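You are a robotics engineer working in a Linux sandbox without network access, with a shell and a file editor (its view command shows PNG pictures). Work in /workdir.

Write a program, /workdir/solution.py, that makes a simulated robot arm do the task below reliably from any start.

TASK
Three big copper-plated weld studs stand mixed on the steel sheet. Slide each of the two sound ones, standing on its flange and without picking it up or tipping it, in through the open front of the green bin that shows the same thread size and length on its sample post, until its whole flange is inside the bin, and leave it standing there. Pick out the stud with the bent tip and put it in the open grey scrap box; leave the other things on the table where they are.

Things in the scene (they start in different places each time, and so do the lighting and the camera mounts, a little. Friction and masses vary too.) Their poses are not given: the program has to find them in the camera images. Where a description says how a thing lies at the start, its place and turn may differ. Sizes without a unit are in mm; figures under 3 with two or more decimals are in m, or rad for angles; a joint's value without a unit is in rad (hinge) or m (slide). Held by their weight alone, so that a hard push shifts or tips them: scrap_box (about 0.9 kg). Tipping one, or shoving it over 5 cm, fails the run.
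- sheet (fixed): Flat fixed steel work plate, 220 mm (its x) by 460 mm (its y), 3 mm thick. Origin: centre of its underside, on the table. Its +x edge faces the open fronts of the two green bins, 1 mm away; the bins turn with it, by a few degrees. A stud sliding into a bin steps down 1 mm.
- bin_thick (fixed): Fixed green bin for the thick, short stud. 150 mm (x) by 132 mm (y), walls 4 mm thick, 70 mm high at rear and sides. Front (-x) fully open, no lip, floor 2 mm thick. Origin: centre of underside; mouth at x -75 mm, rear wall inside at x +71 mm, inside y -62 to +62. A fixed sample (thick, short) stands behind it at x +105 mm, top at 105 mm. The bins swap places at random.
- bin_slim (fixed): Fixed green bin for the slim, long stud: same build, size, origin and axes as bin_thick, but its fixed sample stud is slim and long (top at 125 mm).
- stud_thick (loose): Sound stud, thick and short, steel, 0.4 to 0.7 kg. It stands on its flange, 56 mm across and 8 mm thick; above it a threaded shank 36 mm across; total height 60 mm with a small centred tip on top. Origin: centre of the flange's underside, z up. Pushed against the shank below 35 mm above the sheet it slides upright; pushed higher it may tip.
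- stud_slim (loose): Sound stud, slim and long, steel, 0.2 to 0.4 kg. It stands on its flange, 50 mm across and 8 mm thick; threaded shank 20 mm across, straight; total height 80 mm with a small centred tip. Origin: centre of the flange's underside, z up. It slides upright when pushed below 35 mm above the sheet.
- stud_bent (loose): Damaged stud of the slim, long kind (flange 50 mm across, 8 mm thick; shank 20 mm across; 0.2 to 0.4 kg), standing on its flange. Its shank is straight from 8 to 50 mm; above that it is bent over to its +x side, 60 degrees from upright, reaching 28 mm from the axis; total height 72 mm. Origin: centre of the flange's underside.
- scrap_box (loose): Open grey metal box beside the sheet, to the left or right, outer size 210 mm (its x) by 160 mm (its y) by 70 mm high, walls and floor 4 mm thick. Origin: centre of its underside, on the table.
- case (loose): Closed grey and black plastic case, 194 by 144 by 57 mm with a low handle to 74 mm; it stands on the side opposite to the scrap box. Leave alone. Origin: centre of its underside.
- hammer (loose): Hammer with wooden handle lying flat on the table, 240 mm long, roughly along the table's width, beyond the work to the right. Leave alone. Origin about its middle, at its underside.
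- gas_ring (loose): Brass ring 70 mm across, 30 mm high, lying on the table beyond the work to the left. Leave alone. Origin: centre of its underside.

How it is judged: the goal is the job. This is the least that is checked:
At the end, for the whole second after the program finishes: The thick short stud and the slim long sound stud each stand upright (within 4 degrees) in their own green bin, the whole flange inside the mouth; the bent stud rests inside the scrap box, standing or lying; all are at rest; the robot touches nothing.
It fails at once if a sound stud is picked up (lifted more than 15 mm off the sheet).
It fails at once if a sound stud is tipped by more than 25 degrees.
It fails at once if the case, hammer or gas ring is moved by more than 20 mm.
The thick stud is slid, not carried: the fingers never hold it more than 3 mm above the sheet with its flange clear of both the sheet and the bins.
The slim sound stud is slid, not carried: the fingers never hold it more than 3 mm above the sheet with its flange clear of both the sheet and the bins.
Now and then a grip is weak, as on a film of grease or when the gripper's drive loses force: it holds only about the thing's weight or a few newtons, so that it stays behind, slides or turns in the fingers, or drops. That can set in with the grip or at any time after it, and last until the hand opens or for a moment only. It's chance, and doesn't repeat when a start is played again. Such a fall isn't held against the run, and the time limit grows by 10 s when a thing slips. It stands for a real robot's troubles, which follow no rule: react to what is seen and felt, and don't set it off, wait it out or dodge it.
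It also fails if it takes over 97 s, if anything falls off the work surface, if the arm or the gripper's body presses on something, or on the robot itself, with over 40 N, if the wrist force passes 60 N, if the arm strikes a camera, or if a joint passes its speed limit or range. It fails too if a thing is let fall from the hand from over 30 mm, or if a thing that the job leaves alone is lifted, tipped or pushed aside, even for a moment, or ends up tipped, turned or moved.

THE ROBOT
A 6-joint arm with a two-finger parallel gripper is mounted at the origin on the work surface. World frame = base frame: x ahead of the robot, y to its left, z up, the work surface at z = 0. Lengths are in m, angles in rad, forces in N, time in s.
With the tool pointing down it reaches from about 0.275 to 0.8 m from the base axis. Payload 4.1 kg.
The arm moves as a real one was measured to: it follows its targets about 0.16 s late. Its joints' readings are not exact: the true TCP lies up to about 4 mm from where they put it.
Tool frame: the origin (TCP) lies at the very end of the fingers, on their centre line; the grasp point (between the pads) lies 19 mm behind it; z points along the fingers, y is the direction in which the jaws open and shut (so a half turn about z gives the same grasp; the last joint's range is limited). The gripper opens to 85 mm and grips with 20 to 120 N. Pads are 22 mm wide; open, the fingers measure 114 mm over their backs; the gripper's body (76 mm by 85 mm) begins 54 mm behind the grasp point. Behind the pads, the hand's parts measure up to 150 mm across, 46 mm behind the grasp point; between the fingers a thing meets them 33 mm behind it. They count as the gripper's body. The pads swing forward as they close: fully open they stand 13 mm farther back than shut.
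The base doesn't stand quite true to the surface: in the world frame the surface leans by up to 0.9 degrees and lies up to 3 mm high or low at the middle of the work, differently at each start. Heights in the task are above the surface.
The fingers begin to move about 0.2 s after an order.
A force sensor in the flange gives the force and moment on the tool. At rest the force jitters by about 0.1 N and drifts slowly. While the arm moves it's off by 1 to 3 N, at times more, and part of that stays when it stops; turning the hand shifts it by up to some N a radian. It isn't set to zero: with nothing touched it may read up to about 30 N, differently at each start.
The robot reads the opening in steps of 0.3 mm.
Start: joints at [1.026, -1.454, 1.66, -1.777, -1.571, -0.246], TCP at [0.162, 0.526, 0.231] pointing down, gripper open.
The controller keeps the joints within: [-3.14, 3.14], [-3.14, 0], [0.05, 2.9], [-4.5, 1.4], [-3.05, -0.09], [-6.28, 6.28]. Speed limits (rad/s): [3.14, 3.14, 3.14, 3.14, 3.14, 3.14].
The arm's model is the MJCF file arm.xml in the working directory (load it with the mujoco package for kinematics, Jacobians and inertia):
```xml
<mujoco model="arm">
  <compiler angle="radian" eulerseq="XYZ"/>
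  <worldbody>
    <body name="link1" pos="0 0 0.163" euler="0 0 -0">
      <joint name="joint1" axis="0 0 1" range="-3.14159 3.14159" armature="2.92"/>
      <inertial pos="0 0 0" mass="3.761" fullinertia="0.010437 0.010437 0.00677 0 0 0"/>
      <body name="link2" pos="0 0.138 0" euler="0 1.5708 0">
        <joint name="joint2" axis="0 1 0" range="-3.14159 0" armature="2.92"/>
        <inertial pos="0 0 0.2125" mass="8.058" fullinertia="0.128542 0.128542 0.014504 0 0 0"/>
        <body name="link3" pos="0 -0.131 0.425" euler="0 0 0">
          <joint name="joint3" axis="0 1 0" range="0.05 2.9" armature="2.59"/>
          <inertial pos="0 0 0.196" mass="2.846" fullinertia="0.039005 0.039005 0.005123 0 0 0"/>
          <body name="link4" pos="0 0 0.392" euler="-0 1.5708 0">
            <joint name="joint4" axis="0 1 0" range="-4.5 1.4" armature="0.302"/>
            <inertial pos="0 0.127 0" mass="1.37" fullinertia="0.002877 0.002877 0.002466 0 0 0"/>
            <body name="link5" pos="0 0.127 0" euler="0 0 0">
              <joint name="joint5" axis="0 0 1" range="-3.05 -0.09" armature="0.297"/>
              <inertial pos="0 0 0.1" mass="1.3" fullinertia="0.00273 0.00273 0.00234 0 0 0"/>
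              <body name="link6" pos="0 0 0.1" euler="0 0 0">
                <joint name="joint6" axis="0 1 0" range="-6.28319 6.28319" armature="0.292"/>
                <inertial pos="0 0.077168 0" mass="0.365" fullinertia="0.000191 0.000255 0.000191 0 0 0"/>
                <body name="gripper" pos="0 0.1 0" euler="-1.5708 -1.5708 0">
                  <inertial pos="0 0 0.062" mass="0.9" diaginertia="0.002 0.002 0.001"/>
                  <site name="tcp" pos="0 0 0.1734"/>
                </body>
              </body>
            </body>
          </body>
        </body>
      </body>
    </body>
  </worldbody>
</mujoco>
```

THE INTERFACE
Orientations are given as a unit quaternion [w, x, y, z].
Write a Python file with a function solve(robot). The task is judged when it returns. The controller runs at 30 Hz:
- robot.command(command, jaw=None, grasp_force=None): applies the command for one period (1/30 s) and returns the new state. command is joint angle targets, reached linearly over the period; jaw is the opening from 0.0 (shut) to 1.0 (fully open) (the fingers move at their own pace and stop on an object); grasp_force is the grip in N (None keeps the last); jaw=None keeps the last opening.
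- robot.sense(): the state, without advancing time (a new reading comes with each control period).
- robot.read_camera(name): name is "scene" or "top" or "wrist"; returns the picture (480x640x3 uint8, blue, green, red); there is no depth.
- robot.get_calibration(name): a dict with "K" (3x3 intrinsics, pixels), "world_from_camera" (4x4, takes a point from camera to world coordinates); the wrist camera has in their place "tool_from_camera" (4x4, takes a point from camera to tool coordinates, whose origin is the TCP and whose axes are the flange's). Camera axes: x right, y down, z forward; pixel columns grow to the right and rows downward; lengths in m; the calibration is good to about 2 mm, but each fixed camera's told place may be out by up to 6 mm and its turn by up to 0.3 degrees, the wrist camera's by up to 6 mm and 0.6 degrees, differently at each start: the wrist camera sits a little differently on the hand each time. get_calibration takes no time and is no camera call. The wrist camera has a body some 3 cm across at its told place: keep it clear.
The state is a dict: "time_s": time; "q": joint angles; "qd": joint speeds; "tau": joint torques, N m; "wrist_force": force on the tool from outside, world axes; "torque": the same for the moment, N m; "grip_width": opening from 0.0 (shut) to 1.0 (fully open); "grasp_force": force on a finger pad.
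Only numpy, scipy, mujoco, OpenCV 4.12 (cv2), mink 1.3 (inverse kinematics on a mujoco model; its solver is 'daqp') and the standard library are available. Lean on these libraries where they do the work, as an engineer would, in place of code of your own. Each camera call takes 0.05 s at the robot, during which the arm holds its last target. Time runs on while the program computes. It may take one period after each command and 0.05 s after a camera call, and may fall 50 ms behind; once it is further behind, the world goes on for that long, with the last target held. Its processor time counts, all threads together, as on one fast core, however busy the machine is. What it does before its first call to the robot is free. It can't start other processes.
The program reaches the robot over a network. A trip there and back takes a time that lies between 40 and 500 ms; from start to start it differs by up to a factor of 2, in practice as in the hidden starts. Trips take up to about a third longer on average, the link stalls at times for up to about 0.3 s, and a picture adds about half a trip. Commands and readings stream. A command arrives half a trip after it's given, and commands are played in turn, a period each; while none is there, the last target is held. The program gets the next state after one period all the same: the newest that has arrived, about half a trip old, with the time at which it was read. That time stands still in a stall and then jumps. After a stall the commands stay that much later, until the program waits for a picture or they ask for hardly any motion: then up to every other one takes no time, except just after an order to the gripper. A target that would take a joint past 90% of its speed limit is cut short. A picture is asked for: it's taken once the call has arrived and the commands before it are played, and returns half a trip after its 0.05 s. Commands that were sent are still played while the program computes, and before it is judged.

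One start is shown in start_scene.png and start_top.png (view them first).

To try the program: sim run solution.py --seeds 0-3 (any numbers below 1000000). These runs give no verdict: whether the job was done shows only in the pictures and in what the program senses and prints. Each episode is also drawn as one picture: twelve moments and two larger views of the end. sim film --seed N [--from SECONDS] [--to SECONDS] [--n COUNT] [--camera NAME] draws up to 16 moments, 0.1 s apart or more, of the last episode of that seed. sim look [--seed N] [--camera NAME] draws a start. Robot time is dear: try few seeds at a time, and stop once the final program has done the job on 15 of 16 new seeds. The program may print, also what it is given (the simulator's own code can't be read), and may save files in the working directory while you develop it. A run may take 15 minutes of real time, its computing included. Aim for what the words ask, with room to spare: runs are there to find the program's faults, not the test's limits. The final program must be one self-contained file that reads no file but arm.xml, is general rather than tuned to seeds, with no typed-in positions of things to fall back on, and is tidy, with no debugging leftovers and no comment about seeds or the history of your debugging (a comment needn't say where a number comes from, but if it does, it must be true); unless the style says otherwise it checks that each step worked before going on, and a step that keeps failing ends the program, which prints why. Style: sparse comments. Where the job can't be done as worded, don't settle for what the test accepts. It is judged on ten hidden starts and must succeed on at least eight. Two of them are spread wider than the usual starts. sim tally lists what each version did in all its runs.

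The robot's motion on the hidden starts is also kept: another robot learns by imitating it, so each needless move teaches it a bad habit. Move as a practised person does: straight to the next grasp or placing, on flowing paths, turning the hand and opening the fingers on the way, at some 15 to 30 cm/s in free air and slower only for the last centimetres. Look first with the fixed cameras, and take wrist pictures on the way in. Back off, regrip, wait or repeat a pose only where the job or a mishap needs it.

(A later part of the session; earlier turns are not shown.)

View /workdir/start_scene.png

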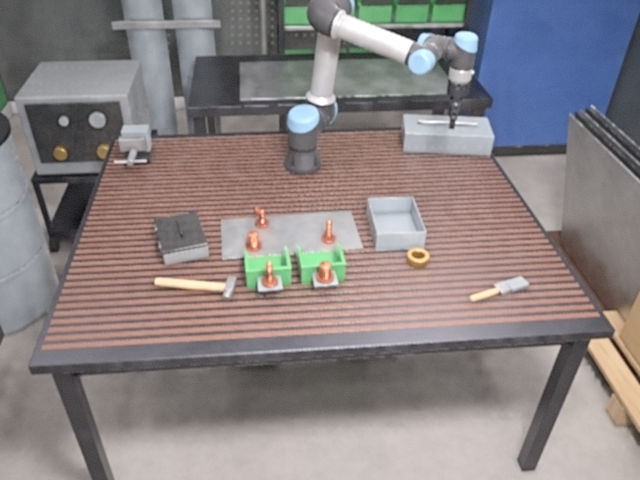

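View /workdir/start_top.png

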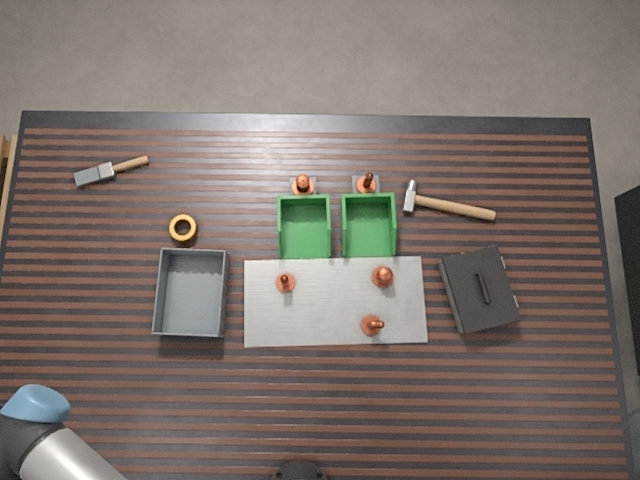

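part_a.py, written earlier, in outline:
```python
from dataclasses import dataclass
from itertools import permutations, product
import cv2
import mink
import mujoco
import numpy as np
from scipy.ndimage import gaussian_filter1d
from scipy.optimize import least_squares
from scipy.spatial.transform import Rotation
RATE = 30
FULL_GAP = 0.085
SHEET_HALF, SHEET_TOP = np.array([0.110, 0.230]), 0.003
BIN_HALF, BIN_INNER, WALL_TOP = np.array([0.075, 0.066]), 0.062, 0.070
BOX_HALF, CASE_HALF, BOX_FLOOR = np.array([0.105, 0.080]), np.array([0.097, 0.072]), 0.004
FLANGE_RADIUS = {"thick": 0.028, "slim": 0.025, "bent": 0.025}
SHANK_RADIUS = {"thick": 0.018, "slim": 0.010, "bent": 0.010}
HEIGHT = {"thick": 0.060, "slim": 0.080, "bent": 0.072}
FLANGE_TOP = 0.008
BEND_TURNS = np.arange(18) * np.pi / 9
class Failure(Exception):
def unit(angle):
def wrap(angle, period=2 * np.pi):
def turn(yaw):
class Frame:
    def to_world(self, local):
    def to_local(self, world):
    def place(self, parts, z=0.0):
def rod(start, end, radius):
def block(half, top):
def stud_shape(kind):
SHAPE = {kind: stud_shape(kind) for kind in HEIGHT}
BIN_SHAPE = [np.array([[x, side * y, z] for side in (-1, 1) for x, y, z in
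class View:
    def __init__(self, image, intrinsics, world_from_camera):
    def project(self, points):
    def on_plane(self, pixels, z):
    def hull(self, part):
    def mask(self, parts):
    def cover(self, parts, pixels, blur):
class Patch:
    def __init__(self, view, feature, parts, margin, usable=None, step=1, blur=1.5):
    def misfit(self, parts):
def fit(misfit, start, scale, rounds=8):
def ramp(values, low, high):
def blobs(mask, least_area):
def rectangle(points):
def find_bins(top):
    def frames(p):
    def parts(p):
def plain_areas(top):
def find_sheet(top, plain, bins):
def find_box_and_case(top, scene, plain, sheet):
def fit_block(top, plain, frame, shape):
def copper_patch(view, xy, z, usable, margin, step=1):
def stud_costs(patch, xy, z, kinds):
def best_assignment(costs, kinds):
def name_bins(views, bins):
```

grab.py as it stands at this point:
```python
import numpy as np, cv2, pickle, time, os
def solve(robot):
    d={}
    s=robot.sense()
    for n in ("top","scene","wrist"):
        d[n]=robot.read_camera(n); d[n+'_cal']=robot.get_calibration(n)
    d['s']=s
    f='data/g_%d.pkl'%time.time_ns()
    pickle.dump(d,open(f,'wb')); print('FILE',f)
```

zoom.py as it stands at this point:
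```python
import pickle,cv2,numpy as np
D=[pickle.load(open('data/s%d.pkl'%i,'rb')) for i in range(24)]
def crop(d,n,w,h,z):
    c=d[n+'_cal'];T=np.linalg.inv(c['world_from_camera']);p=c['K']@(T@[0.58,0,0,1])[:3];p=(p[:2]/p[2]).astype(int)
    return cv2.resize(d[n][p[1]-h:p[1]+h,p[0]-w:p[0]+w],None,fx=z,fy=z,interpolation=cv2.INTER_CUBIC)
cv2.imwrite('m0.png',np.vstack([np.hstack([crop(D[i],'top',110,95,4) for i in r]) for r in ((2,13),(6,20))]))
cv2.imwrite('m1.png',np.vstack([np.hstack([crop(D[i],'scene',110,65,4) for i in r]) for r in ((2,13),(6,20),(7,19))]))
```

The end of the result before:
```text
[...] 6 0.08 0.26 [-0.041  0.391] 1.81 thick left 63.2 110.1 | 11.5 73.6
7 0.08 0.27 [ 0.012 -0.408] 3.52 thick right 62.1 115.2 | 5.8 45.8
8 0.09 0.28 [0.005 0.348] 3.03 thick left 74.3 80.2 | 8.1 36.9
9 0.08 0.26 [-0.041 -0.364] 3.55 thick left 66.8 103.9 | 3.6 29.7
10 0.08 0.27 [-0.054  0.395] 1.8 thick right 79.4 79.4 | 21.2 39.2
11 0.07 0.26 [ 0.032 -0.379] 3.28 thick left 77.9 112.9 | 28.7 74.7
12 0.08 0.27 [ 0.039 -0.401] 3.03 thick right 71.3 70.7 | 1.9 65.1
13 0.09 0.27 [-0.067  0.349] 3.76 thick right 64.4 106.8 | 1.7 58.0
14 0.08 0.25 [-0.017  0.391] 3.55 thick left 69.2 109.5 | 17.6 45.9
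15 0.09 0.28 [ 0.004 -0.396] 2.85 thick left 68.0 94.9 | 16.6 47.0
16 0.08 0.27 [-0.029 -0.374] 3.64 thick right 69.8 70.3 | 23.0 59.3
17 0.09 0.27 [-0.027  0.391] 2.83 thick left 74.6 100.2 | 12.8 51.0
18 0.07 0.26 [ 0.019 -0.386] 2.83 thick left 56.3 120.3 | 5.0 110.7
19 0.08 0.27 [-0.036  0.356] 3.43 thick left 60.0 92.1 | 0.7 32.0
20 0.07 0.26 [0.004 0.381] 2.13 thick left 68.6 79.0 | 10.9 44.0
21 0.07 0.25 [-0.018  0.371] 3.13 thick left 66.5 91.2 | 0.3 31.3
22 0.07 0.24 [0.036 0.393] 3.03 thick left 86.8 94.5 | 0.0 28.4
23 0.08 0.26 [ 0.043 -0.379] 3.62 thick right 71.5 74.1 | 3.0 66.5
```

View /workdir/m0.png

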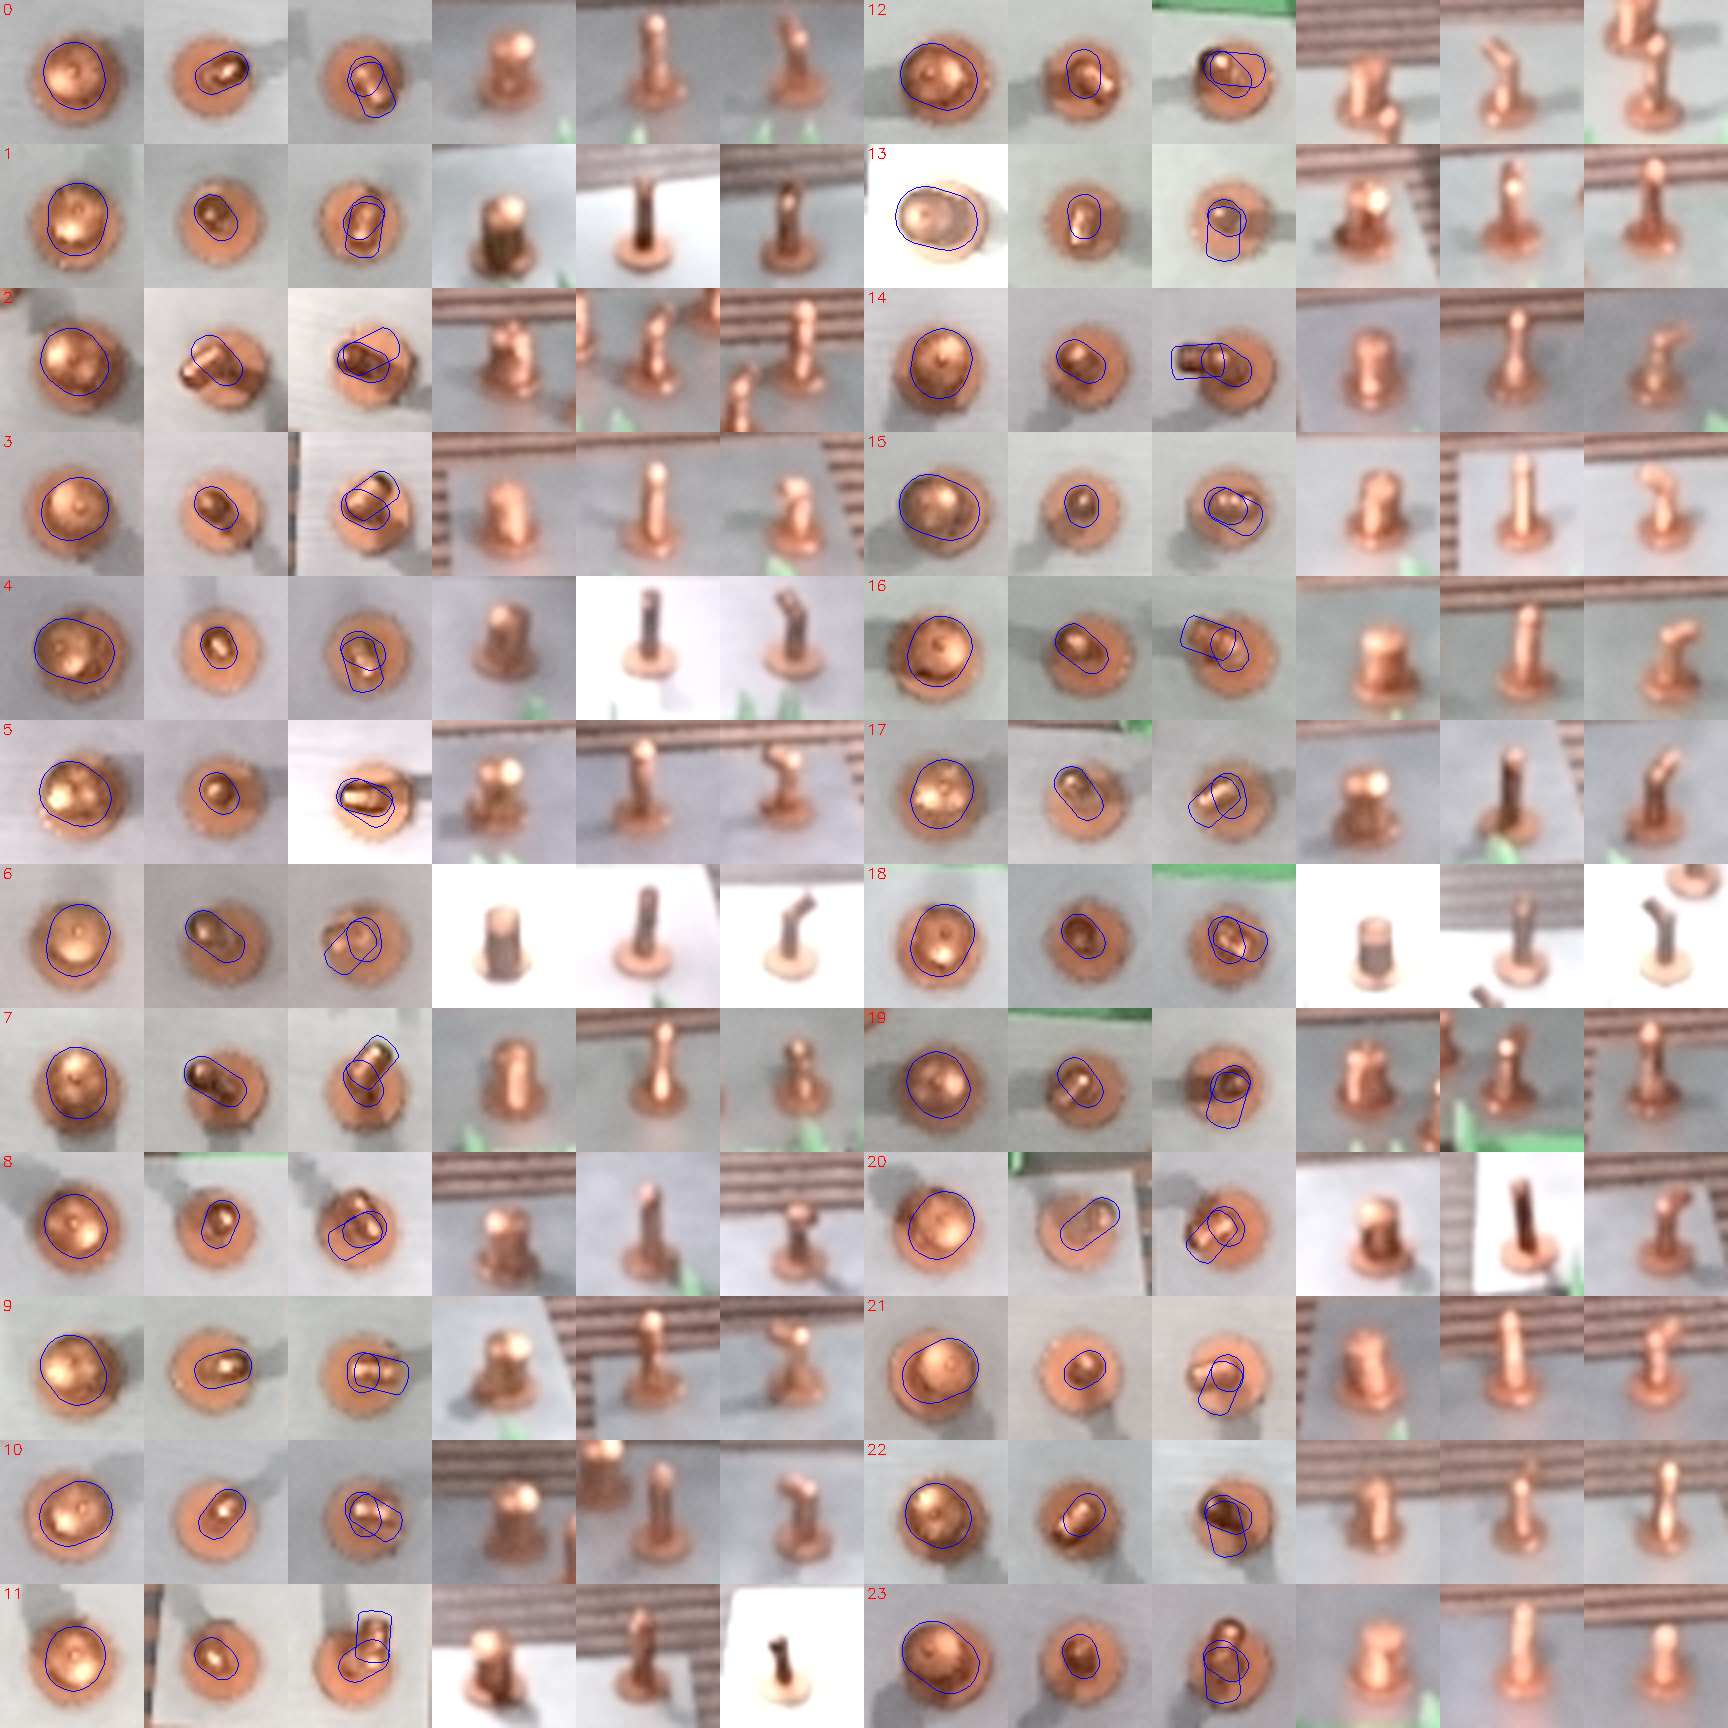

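```bash
cd /workdir; cat > part_b.py <<'E'


# ------------------------------------------------------------------ motion

def hand_rotation(yaw, lean):
    """Fingers down, leaning by `lean` so that their tips lead towards `yaw`."""
    c, s = np.cos(lean), np.sin(lean)
    return turn(yaw) @ np.array([[c, 0, s], [0, -1, 0], [s, 0, -c]])


def timed(poses, speeds, ease=0.11):
    """One pose per period along a polyline, with rounded corners and a soft start and stop."""
    poses = np.array(poses, float)
    steps = np.diff(poses, axis=0)
    times = np.maximum(np.linalg.norm(steps[:, :3], axis=1) / speeds, np.abs(steps[:, 3:]).max(1) / TURN_SPEED)
    times = np.r_[0, np.cumsum(times + 1e-6)]
    clock = np.arange(-2 * ease, times[-1] + 2 * ease + 1 / RATE, 1 / RATE)
    samples = np.stack([np.interp(clock, times, column) for column in poses.T], axis=1)
    return gaussian_filter1d(samples, ease * RATE, axis=0, mode="nearest", truncate=2)


class Arm:
    def __init__(self, robot):
        self.robot = robot
        self.model = mujoco.MjModel.from_xml_path("arm.xml")
        self.measured, self.target = mink.Configuration(self.model), mink.Configuration(self.model)
        self.task = mink.FrameTask("tcp", "site", position_cost=1.0, orientation_cost=0.3)
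        self.limits = [mink.ConfigurationLimit(self.model)]
        self.state = robot.sense()
        self.target.update(np.array(self.state["q"]))
        tool = self.tool()
        self.pose = np.array([*tool[:3, 3], np.arctan2(tool[1, 0], tool[0, 0]), 0.0])

    def tool(self):
        self.measured.update(np.array(self.state["q"]))
        return self.measured.get_transform_frame_to_world("tcp", "site").as_matrix()

    @property
    def gap(self):
        return self.state["grip_width"] * FULL_GAP

    def step(self, pose, gap=None, force=None):
        rotation = mink.SO3.from_matrix(hand_rotation(*pose[3:]))
        self.task.set_target(mink.SE3.from_rotation_and_translation(rotation, pose[:3]))
        for _ in range(2):
            velocity = mink.solve_ik(self.target, [self.task], 1.0, "daqp", damping=1e-6, limits=self.limits)
            self.target.integrate_inplace(velocity, 1.0)
        self.pose = np.array(pose)
        self.state = self.robot.command(self.target.q, jaw=None if gap is None else gap / FULL_GAP, grasp_force=force)
E
cat > e1.py <<'E'
import pickle,time
TURN_SPEED=1.5
def solve(robot):
    arm=Arm(robot);d={'w':[]}
    for n in('top','scene'): d[n]=robot.read_camera(n);d[n+'_cal']=robot.get_calibration(n)
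    d['wc']=robot.get_calibration('wrist')
    top,scene=[View(d[n],d[n+'_cal']['K'],d[n+'_cal']['world_from_camera']) for n in('top','scene')]
    bins=find_bins(top);pl=plain_areas(top);sh=find_sheet(top,pl,bins);st=find_studs(top,scene,sh,bins)
    def shot():
        im=robot.read_camera('wrist');arm.state=robot.sense();T=arm.tool();d['w'].append((im,T,arm.gap));print(round(arm.state['time_s'],2),((T[:3,3]-arm.pose[:3])*1e3).round(1),round(arm.gap*1e3,1),arm.state['qd'].round(3),arm.state['wrist_force'].round(1))
    def go(p,g):
        for q in timed([arm.pose,p],0.3): arm.step(q,g)
    shot()
    go([*(st['bent'][0]+[0,0.04]),0.13,0.8,0],0.05);shot()
    for k,g in(('slim',0.016),('thick',0.029)):
        go([*(st[k][0]-[0.04,0]),0.11,0,0.26],g);shot()
    for _ in range(8): arm.step(arm.pose)
    shot()
    f='data/g_%d.pkl'%time.time_ns();pickle.dump(d,open(f,'wb'));print('FILE',f)
E
cat > ren.py <<'E'
import re,os,sys
for m in re.finditer(r'seed (\d+): .*?FILE (\S+)',open('g.log').read(),re.S): os.rename(m[2],'data/%s%s.pkl'%(sys.argv[1],m[1]))
E
cat part_a.py part_b.py e1.py > x.py; sim run x.py --seeds 12-15 | tee g.log; python ren.py w; python - <<'E'
import pickle,cv2,numpy as np
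cv2.imwrite('m0.png',np.vstack([np.hstack([w[0] for w in pickle.load(open('data/w%d.pkl'%i,'rb'))['w'][1:4]]) for i in range(12,16)]))
E
```

View /workdir/m0.png

```text
seed 12: ran (7.7 s, 0.26 s of it while the program computed)
  peaks (forces smoothed over 0.04 s; joint_speed as a share of its limit): {'wrist_N': 1.25, 'joint_speed': 0.27}
  printed:
    0.73 [0. 0. 0.] 84.9 [-0. -0.  0. -0.  0. -0.] [ 2.8  7.4 -2. ]
    2.98 [-2.   1.4  0.5] 49.9 [-0.04   0.037 -0.031 -0.007  0.    -0.01 ] [ 2.3  8.3 -1.9]
    4.53 [0.9 2.3 0.2] 16.0 [-0.076 -0.041  0.057 -0.047  0.009  0.018] [ 2.9 10.3 -2. ]
    5.92 [ 0.7 -2.4  0. ] 28.9 [ 0.085  0.027 -0.022  0.001 -0.023  0.085] [ 3.7  9.9 -1.7]
    6.36 [ 0. -0.  0.] 28.9 [ 0.001  0.001 -0.001 -0.    -0.     0.   ] [ 4.1  9.7 -1.9]
    FILE data/g_1799226191867953653.pkl
seed 13: ran (7.61 s, 0.23 s of it while the program computed)
  peaks (forces smoothed over 0.04 s; joint_speed as a share of its limit): {'wrist_N': 1.1, 'joint_speed': 0.27}
  printed:
    0.62 [0. 0. 0.] 84.9 [-0.    -0.     0.001  0.     0.001  0.   ] [-1.5 13.   3.7]
    2.98 [-1.7  2.5  0.6] 49.9 [-0.065  0.039 -0.017 -0.022  0.001 -0.033] [-0.1 15.6  3.5]
    4.15 [-0.1  2.1  0.3] 16.0 [-0.055 -0.008  0.047 -0.1   -0.001  0.112] [ 1.  17.3  2.7]
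    5.88 [ 0.2 -3.   0. ] 28.9 [ 0.076  0.048 -0.053  0.015 -0.019  0.077] [ 0.6 17.4  3.9]
    6.28 [-0. -0. -0.] 28.9 [ 0.     0.    -0.001 -0.    -0.001  0.001] [ 0.4 17.   4. ]
    FILE data/g_1799226192818929761.pkl
seed 14: ran (7.21 s, 0.24 s of it while the program computed)
  peaks (forces smoothed over 0.04 s; joint_speed as a share of its limit): {'wrist_N': 1.32, 'joint_speed': 0.33}
  printed:
    0.71 [0. 0. 0.] 84.9 [-0. -0.  0. -0. -0.  0.] [ 3.4  2.5 -1.5]
    2.87 [-1.5  1.   0.3] 49.9 [-0.029  0.026 -0.02  -0.006  0.001 -0.007] [ 3.4  4.  -2.2]
    4.1 [1.7 2.5 0.4] 16.0 [-0.052 -0.082  0.111 -0.085 -0.024  0.112] [ 3.7  4.4 -2. ]
    5.42 [-0.7  2.6  0. ] 28.9 [-0.065  0.032 -0.03   0.008  0.016 -0.065] [ 3.6  3.1 -1.8]
    5.88 [-0.  0.  0.] 28.9 [ 0.  0.  0. -0. -0.  0.] [ 3.7  3.9 -2.4]
    FILE data/g_1799226191739737258.pkl
seed 15: ran (7.68 s, 0.23 s of it while the program computed)
  peaks (forces smoothed over 0.04 s; joint_speed as a share of its limit): {'wrist_N': 1.24, 'joint_speed': 0.28}
  printed:
    0.68 [0. 0. 0.] 84.9 [ 0.    -0.     0.     0.001  0.     0.001] [-1.1 -1.1  2.5]
    2.98 [-1.2  1.7  0.4] 49.9 [-0.046  0.024 -0.008 -0.016  0.001 -0.023] [ 0.1 -2.1  3.1]
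    4.24 [0.5 2.8 0.3] 16.0 [-0.095 -0.027  0.054 -0.076  0.014  0.057] [ 0.3 -4.1  3.1]
    5.92 [-0.3 -2.4  0. ] 28.9 [ 0.063  0.046 -0.048  0.009 -0.017  0.062] [ 0.4 -5.5  3.4]
    6.35 [ 0. -0.  0.] 28.9 [ 0.    -0.    -0.     0.    -0.     0.001] [ 0.5 -4.8  4. ]
    FILE data/g_1799226193617523096.pkl
seed 12 drawn, picture: /workdir/pics/film_30_12.png
seed 13 drawn, picture: /workdir/pics/film_30_13.png
seed 14 drawn, picture: /workdir/pics/film_30_14.png
seed 15 drawn, picture: /workdir/pics/film_30_15.png
4 run
```

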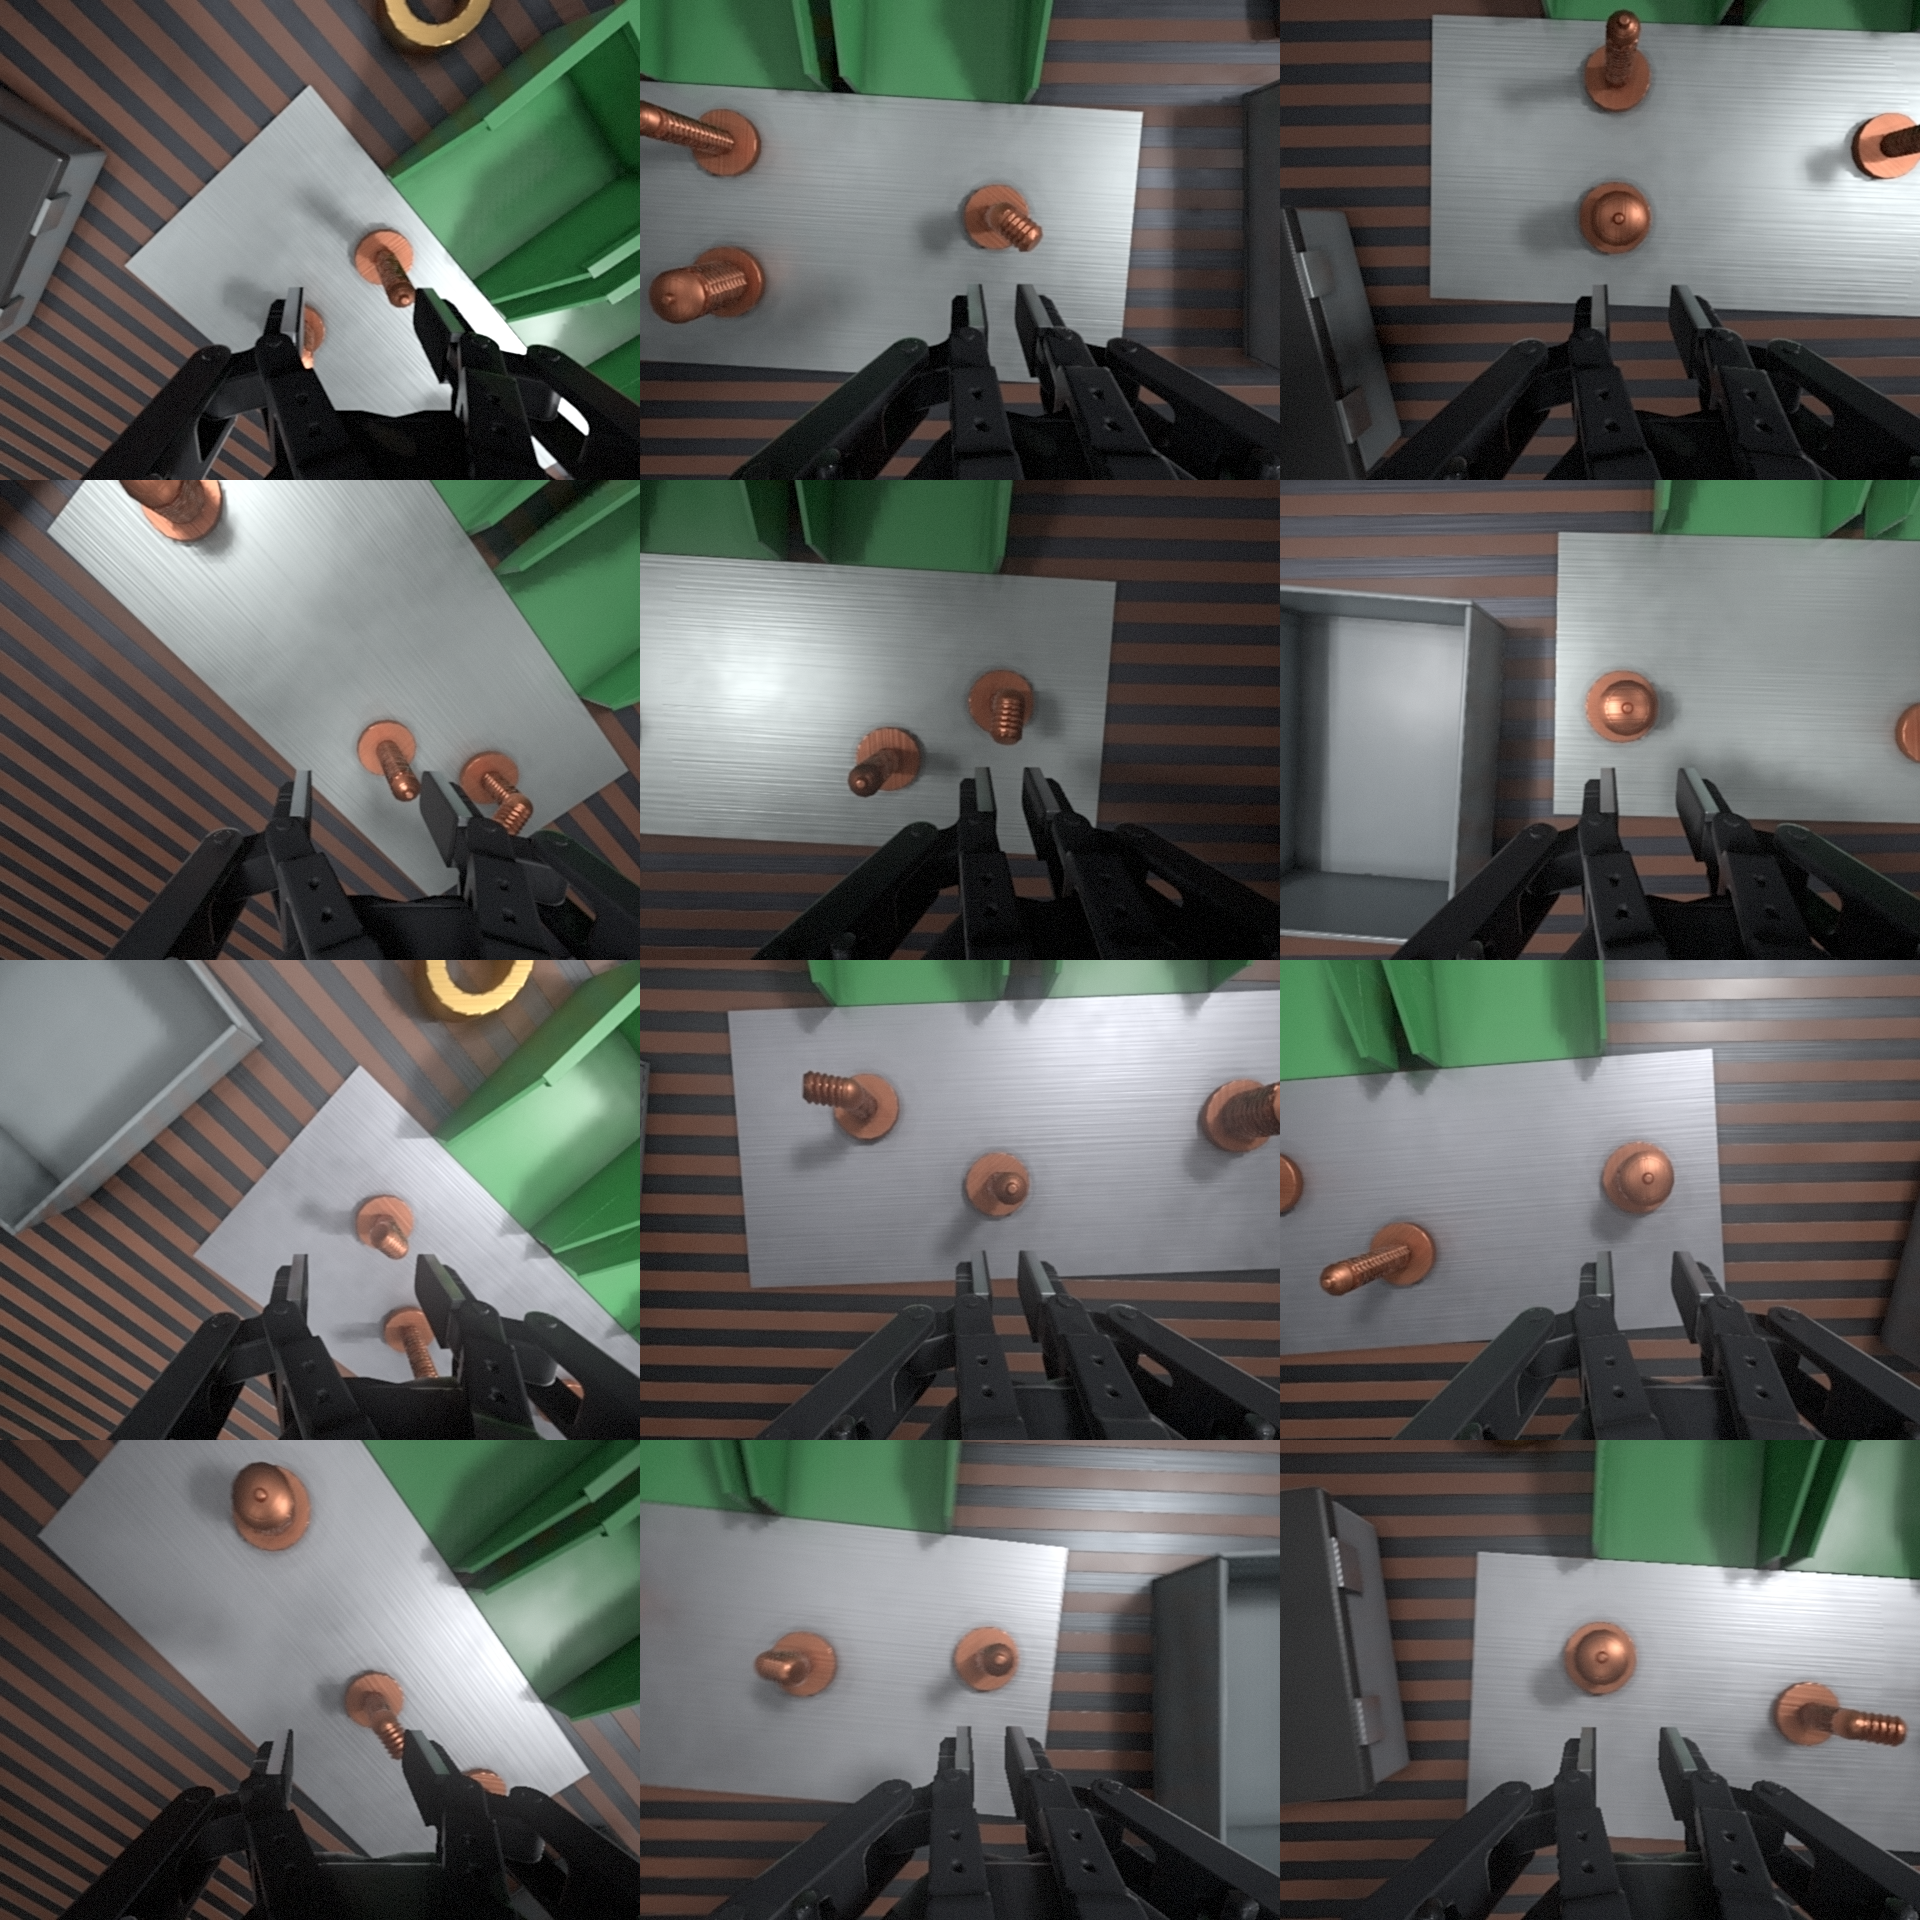

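```bash
cd /workdir; cat > t3.py <<'E'
import pickle
from part_a import *
rows=[]
for i in range(12,16):
    d=pickle.load(open('data/w%d.pkl'%i,'rb'));row=[]
    for im,T,g in d['w'][1:3]:
        v=View(im,d['wc']['K'],d['wc']['tool_from_camera'])
        o=np.array([260,265]);z=4
        c=cv2.resize(im[265:375,260:485],None,fx=z,fy=z,interpolation=cv2.INTER_CUBIC)
        c=(255*(c/255)**.6).astype(np.uint8)
        back=0.013*(g/.085)**2
        for s in(-1,1):
            P=np.array(list(product([-.011,.011],[s*g/2,s*(g/2+.007)],[-back,-back-.0375])))
            for p in v.project(P): cv2.circle(c,tuple(np.int32((p-o+.5)*z)),2,(0,0,255),-1)
        row.append(c)
    rows.append(np.hstack(row))
cv2.imwrite('m0.png',np.vstack(rows))
E
python t3.py
```

View /workdir/m0.png

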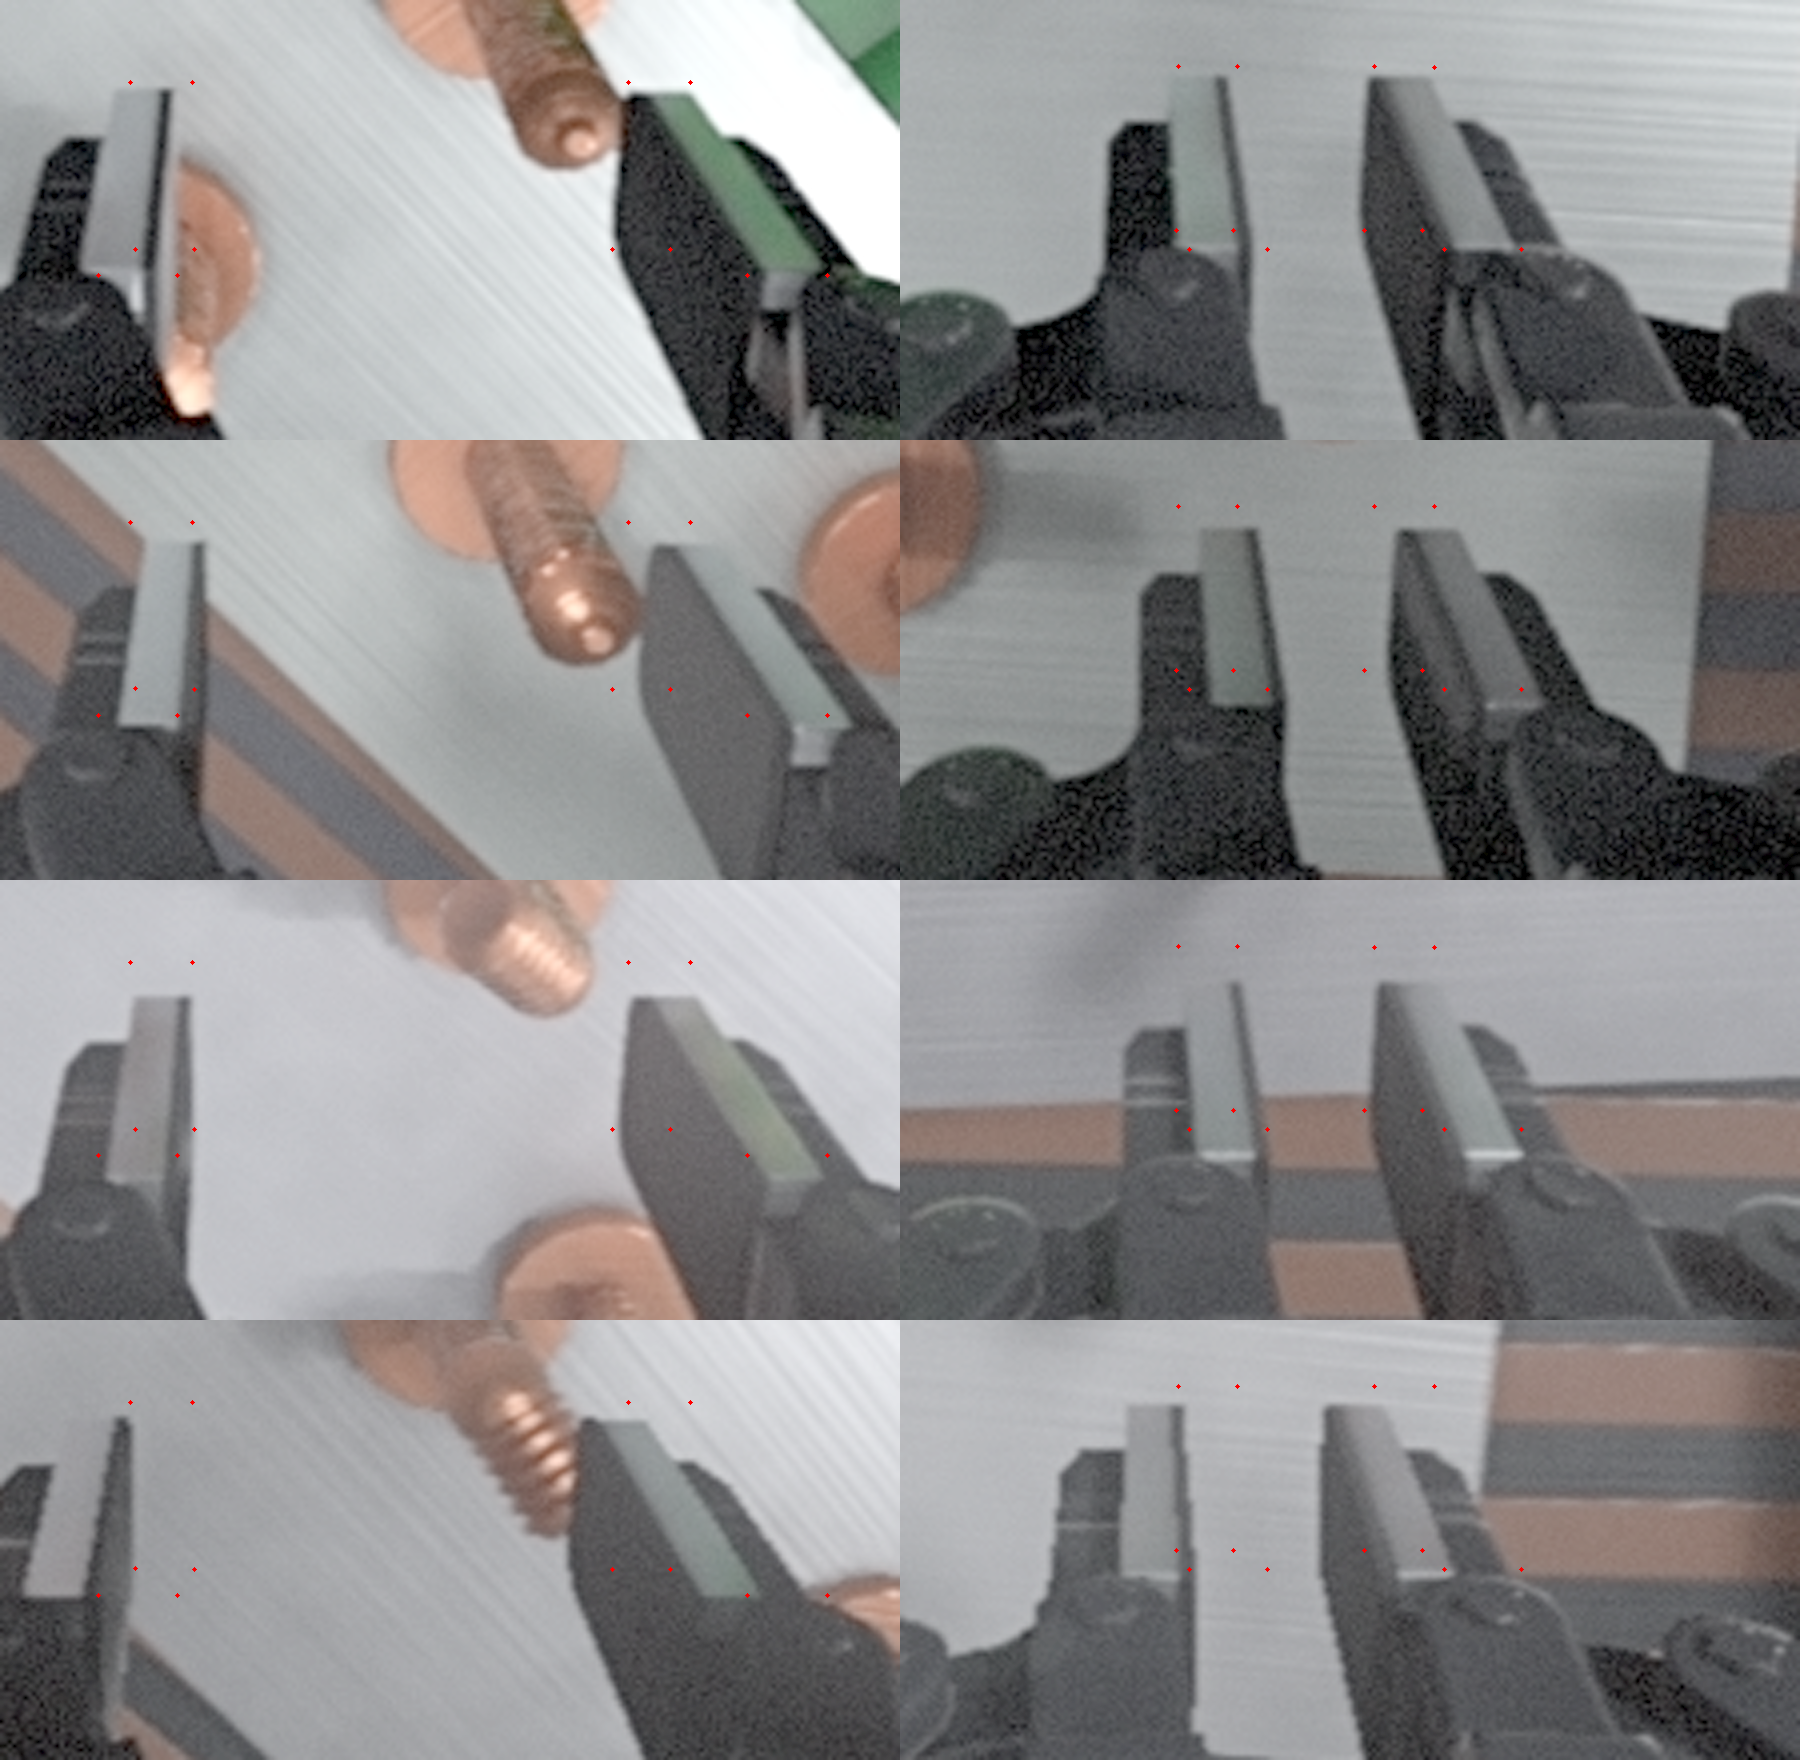

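```bash
cd /workdir; cat > part_c.py <<'E'


def pad_setback(gap):
    return 0.013 * (gap / FULL_GAP) ** 2.7


class WristMount:
    """Corrects the wrist camera's told place by matching the finger pads' edges in its pictures."""

    def __init__(self, calibration):
        self.intrinsics, self.told = np.array(calibration["K"]), np.array(calibration["tool_from_camera"])
        across, along = np.arange(-0.008, 0.0081, 0.0005), np.arange(-0.007, 0.0071, 0.001)
        self.shifts = np.float32(list(product(across, across, along)))
        self.score = -2.0 * np.sum((self.shifts / 0.006) ** 2, axis=1)

    def learn(self, image, gap):
        view = View(image, self.intrinsics, self.told)
        light = cv2.GaussianBlur(np.log(view.light + 25), (0, 0), 1.0)
        slopes = [cv2.Sobel(light, cv2.CV_32F, *order) for order in ((1, 0), (0, 1))]
        moved = self.shifts @ np.float32(view.matrix[:, :3].T)
        for side in (-1, 1):
            inner, outer = side * gap / 2, side * (gap / 2 + 0.007)
            tip, root = -pad_setback(gap), -pad_setback(gap) - 0.0375
            edges = [([0.011, inner, tip], [0.011, outer, tip]), ([0.011, inner, root], [0.011, outer, root]),
                     ([0.011, outer, tip], [0.011, outer, root]), ([0.011, inner, tip], [-0.011, inner, tip]),
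                     ([-0.011, inner, tip], [-0.011, inner, tip - 0.015])]
            for ends in edges:
                dx, dy = np.subtract(*view.project(ends))
                strength = np.tanh(np.abs(dy * slopes[0] - dx * slopes[1]) / np.hypot(dx, dy) / 0.8).astype(np.float32)
                points = np.linspace(*ends, 7)[1:-1] @ view.matrix[:, :3].T + view.matrix[:, 3]
                x, y, w = np.float32(points.T)[:, :, None] - moved.T[:, None, :]
                self.score += cv2.remap(strength, x / w, y / w, cv2.INTER_LINEAR).sum(0)

    def tool_from_camera(self):
        pose = self.told.copy()
        pose[:3, 3] += self.shifts[self.score.argmax()]
        return pose
E
cat part_a.py part_c.py > x.py; cat > t4.py <<'E'
import pickle,time
from x import *
for i in range(12,16):
    d=pickle.load(open('data/w%d.pkl'%i,'rb'));acc=WristMount(d['wc'])
    for im,T,g in d['w'][:4]:
        m=WristMount(d['wc']);t=time.time();m.learn(im,g);t=time.time()-t;acc.learn(im,g)
        print(i,round(g*1e3),(m.shifts[m.score.argmax()]*1e3).round(1),m.score.max().round(1),(acc.shifts[acc.score.argmax()]*1e3).round(1),round(t,3))
R=[]
for i in range(24):
    d=pickle.load(open('data/s%d.pkl'%i,'rb'));m=WristMount(d['wrist_cal']);m.learn(d['wrist'],.0849);R.append(m.shifts[m.score.argmax()]*1e3);print(i,R[-1].round(1),m.score.max().round(1))
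print(np.mean(R,0),np.std(R,0))
E
python t4.py
```

```text
12 85 [-2.   1.5  7. ] 30.4 [-2.   1.5  7. ] 0.258
12 50 [-1.5  1.5  6. ] 34.6 [-2.   1.5  7. ] 0.051
12 16 [1.  0.5 0. ] 38.6 [-2.   1.5  7. ] 0.05
12 29 [0. 1. 2.] 37.4 [-2.   1.5  7. ] 0.056
13 85 [-0.5 -1.5  5. ] 27.6 [-0.5 -1.5  5. ] 0.052
13 50 [ 0.5 -2.   5. ] 31.7 [ 0.5 -2.   5. ] 0.05
13 16 [ 2.5 -2.5  0. ] 36.8 [ 0.5 -2.   5. ] 0.057
13 29 [ 1.5 -2.5  2. ] 36.6 [ 0.5 -2.   4. ] 0.05
14 85 [ 3.  -0.5  4. ] 25.4 [ 3.  -0.5  4. ] 0.051
14 50 [2.5 0.  5. ] 34.0 [ 3.  -0.5  4. ] 0.051
14 16 [ 5.5 -1.5 -2. ] 30.8 [ 3.  -0.5  3. ] 0.055
14 29 [ 4.5 -1.   0. ] 33.1 [ 3.  -0.5  3. ] 0.052
15 85 [-0.5  6.5  6. ] 25.2 [-0.5  6.5  6. ] 0.05
15 50 [-1.5  6.5  4. ] 30.0 [-0.5  6.5  6. ] 0.049
15 16 [ 2.5  5.5 -1. ] 35.9 [-0.5  6.5  6. ] 0.064
15 29 [0.  6.5 5. ] 32.5 [-0.5  6.5  6. ] 0.047
0 [ 2.5 -1.   4. ] 26.6
1 [1.5 5.  2. ] 35.5
2 [4.5 0.5 1. ] 25.8
3 [-0.5  0.5  3. ] 29.6
4 [-1.  1. -1.] 28.8
5 [-4.  0. -1.] 28.7
6 [ 0.  -0.5  7. ] 33.3
7 [0.  2.5 4. ] 30.0
8 [1.5 3.5 5. ] 34.9
9 [-0.5 -1.   3. ] 27.6
10 [4. 5. 0.] 35.7
11 [5. 0. 2.] 34.4
12 [-2.   1.5  7. ] 30.0
13 [ 0. -2.  5.] 27.6
14 [ 3.  -0.5  3. ] 25.5
15 [-0.5  6.5  6. ] 24.9
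16 [3.5 2.  6. ] 25.5
17 [-4.   2.5  5. ] 28.8
18 [3.5 0.5 7. ] 31.8
19 [2. 4. 3.] 27.9
20 [-0.5  1.   5. ] 34.8
21 [-2.  1.  3.] 30.3
22 [ 2.  0. -1.] 29.7
23 [2.  0.5 7. ] 28.9
[0.8333333 1.3541666 3.5416667] [2.4395468 2.0990038 2.5491695]
```

```bash
cd /workdir; cat > t3.py <<'E'
import pickle
from part_a import *
rows=[]
for i,k in ((12,3),(13,1),(14,2),(15,1)):
    d=pickle.load(open('data/w%d.pkl'%i,'rb'));im,T,g=d['w'][k]
    v=View(im,d['wc']['K'],T)
    G=lambda x:cv2.applyColorMap(np.clip(x,0,255).astype(np.uint8),cv2.COLORMAP_TURBO)
    c=v.red+.5*v.yellow
    rows.append(np.hstack([im,G(c*5+20),G(c/(cv2.GaussianBlur(v.light,(0,0),1.5)+40)*700+20)]))
cv2.imwrite('m0.png',cv2.resize(np.vstack(rows),None,fx=.8,fy=.8))
E
python t3.py
```

View /workdir/m0.png

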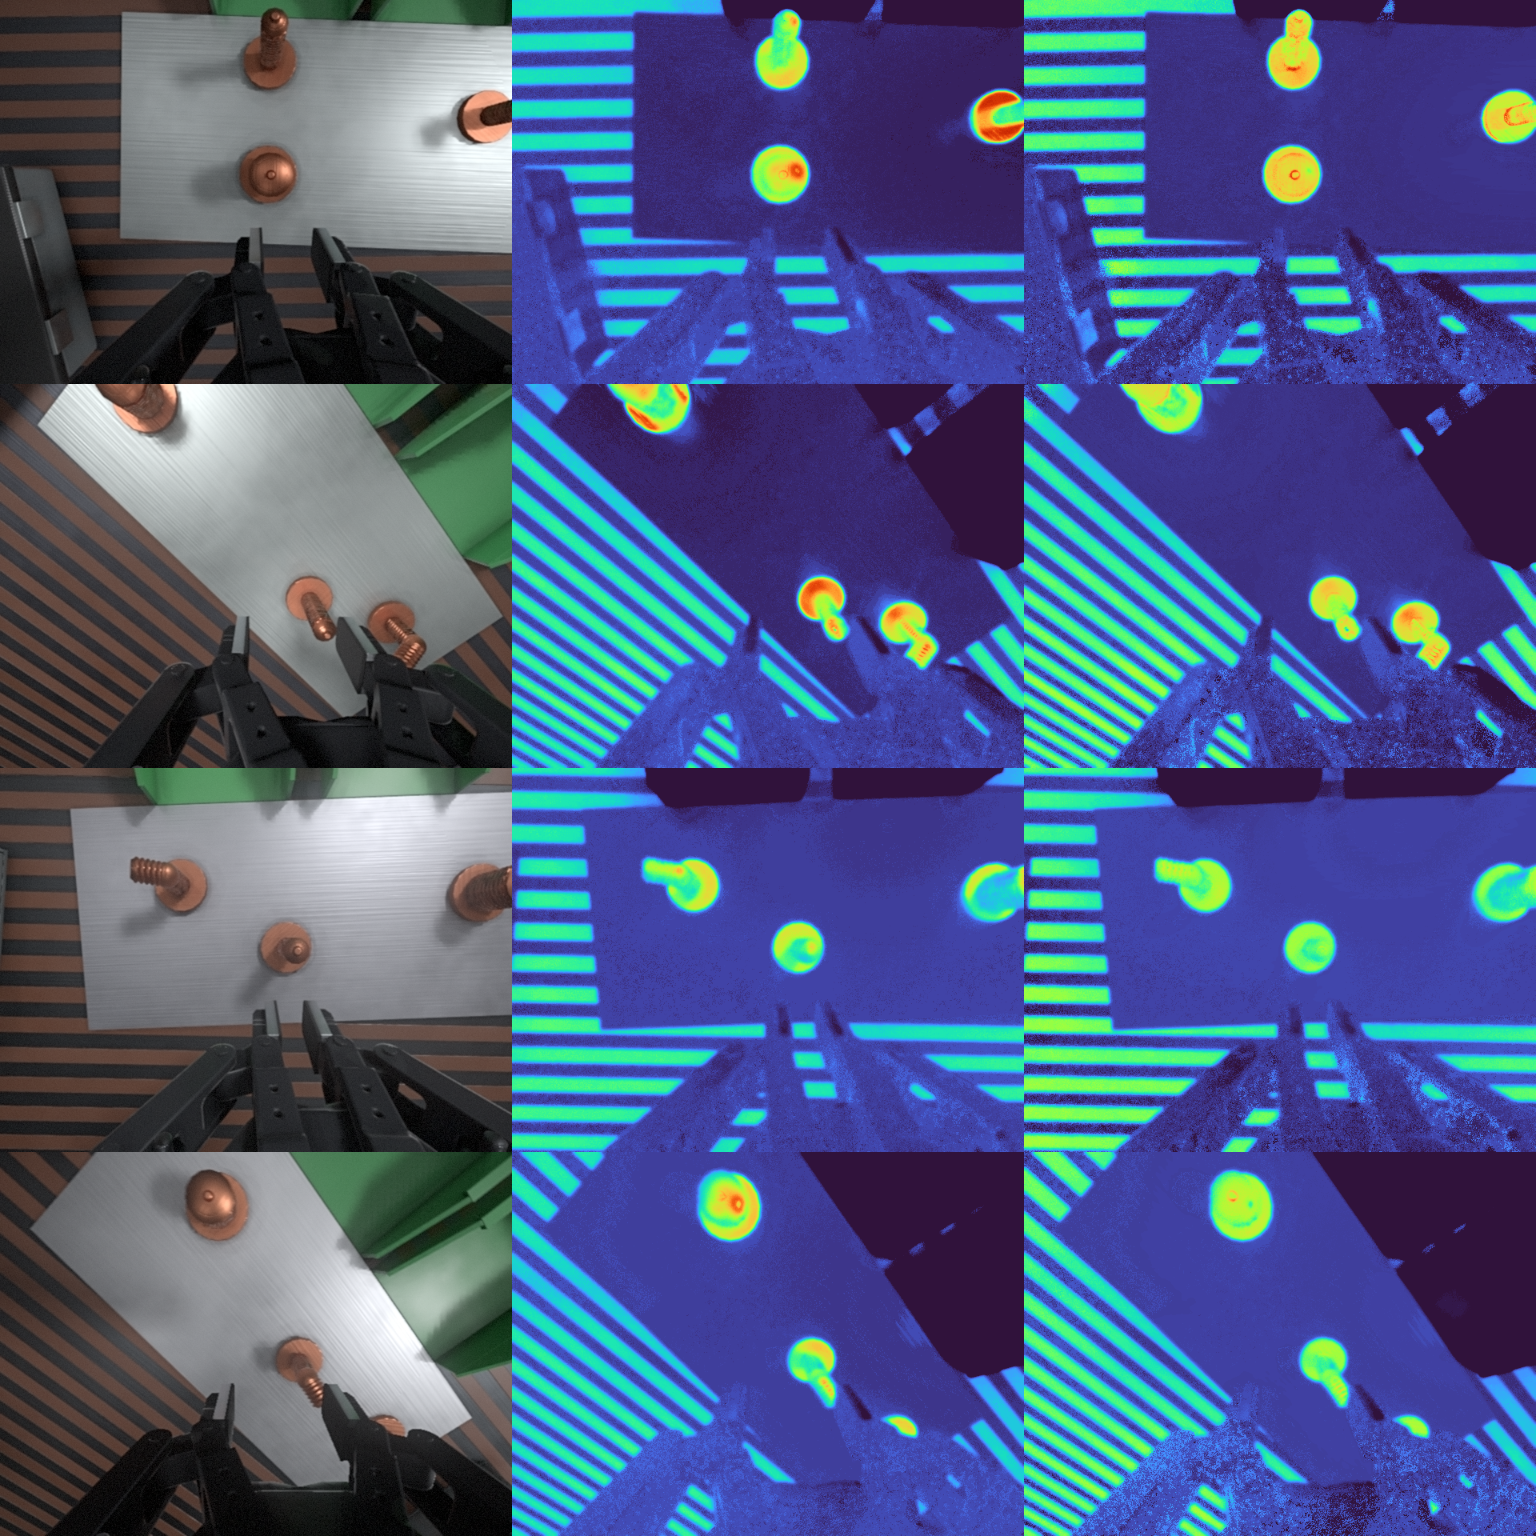

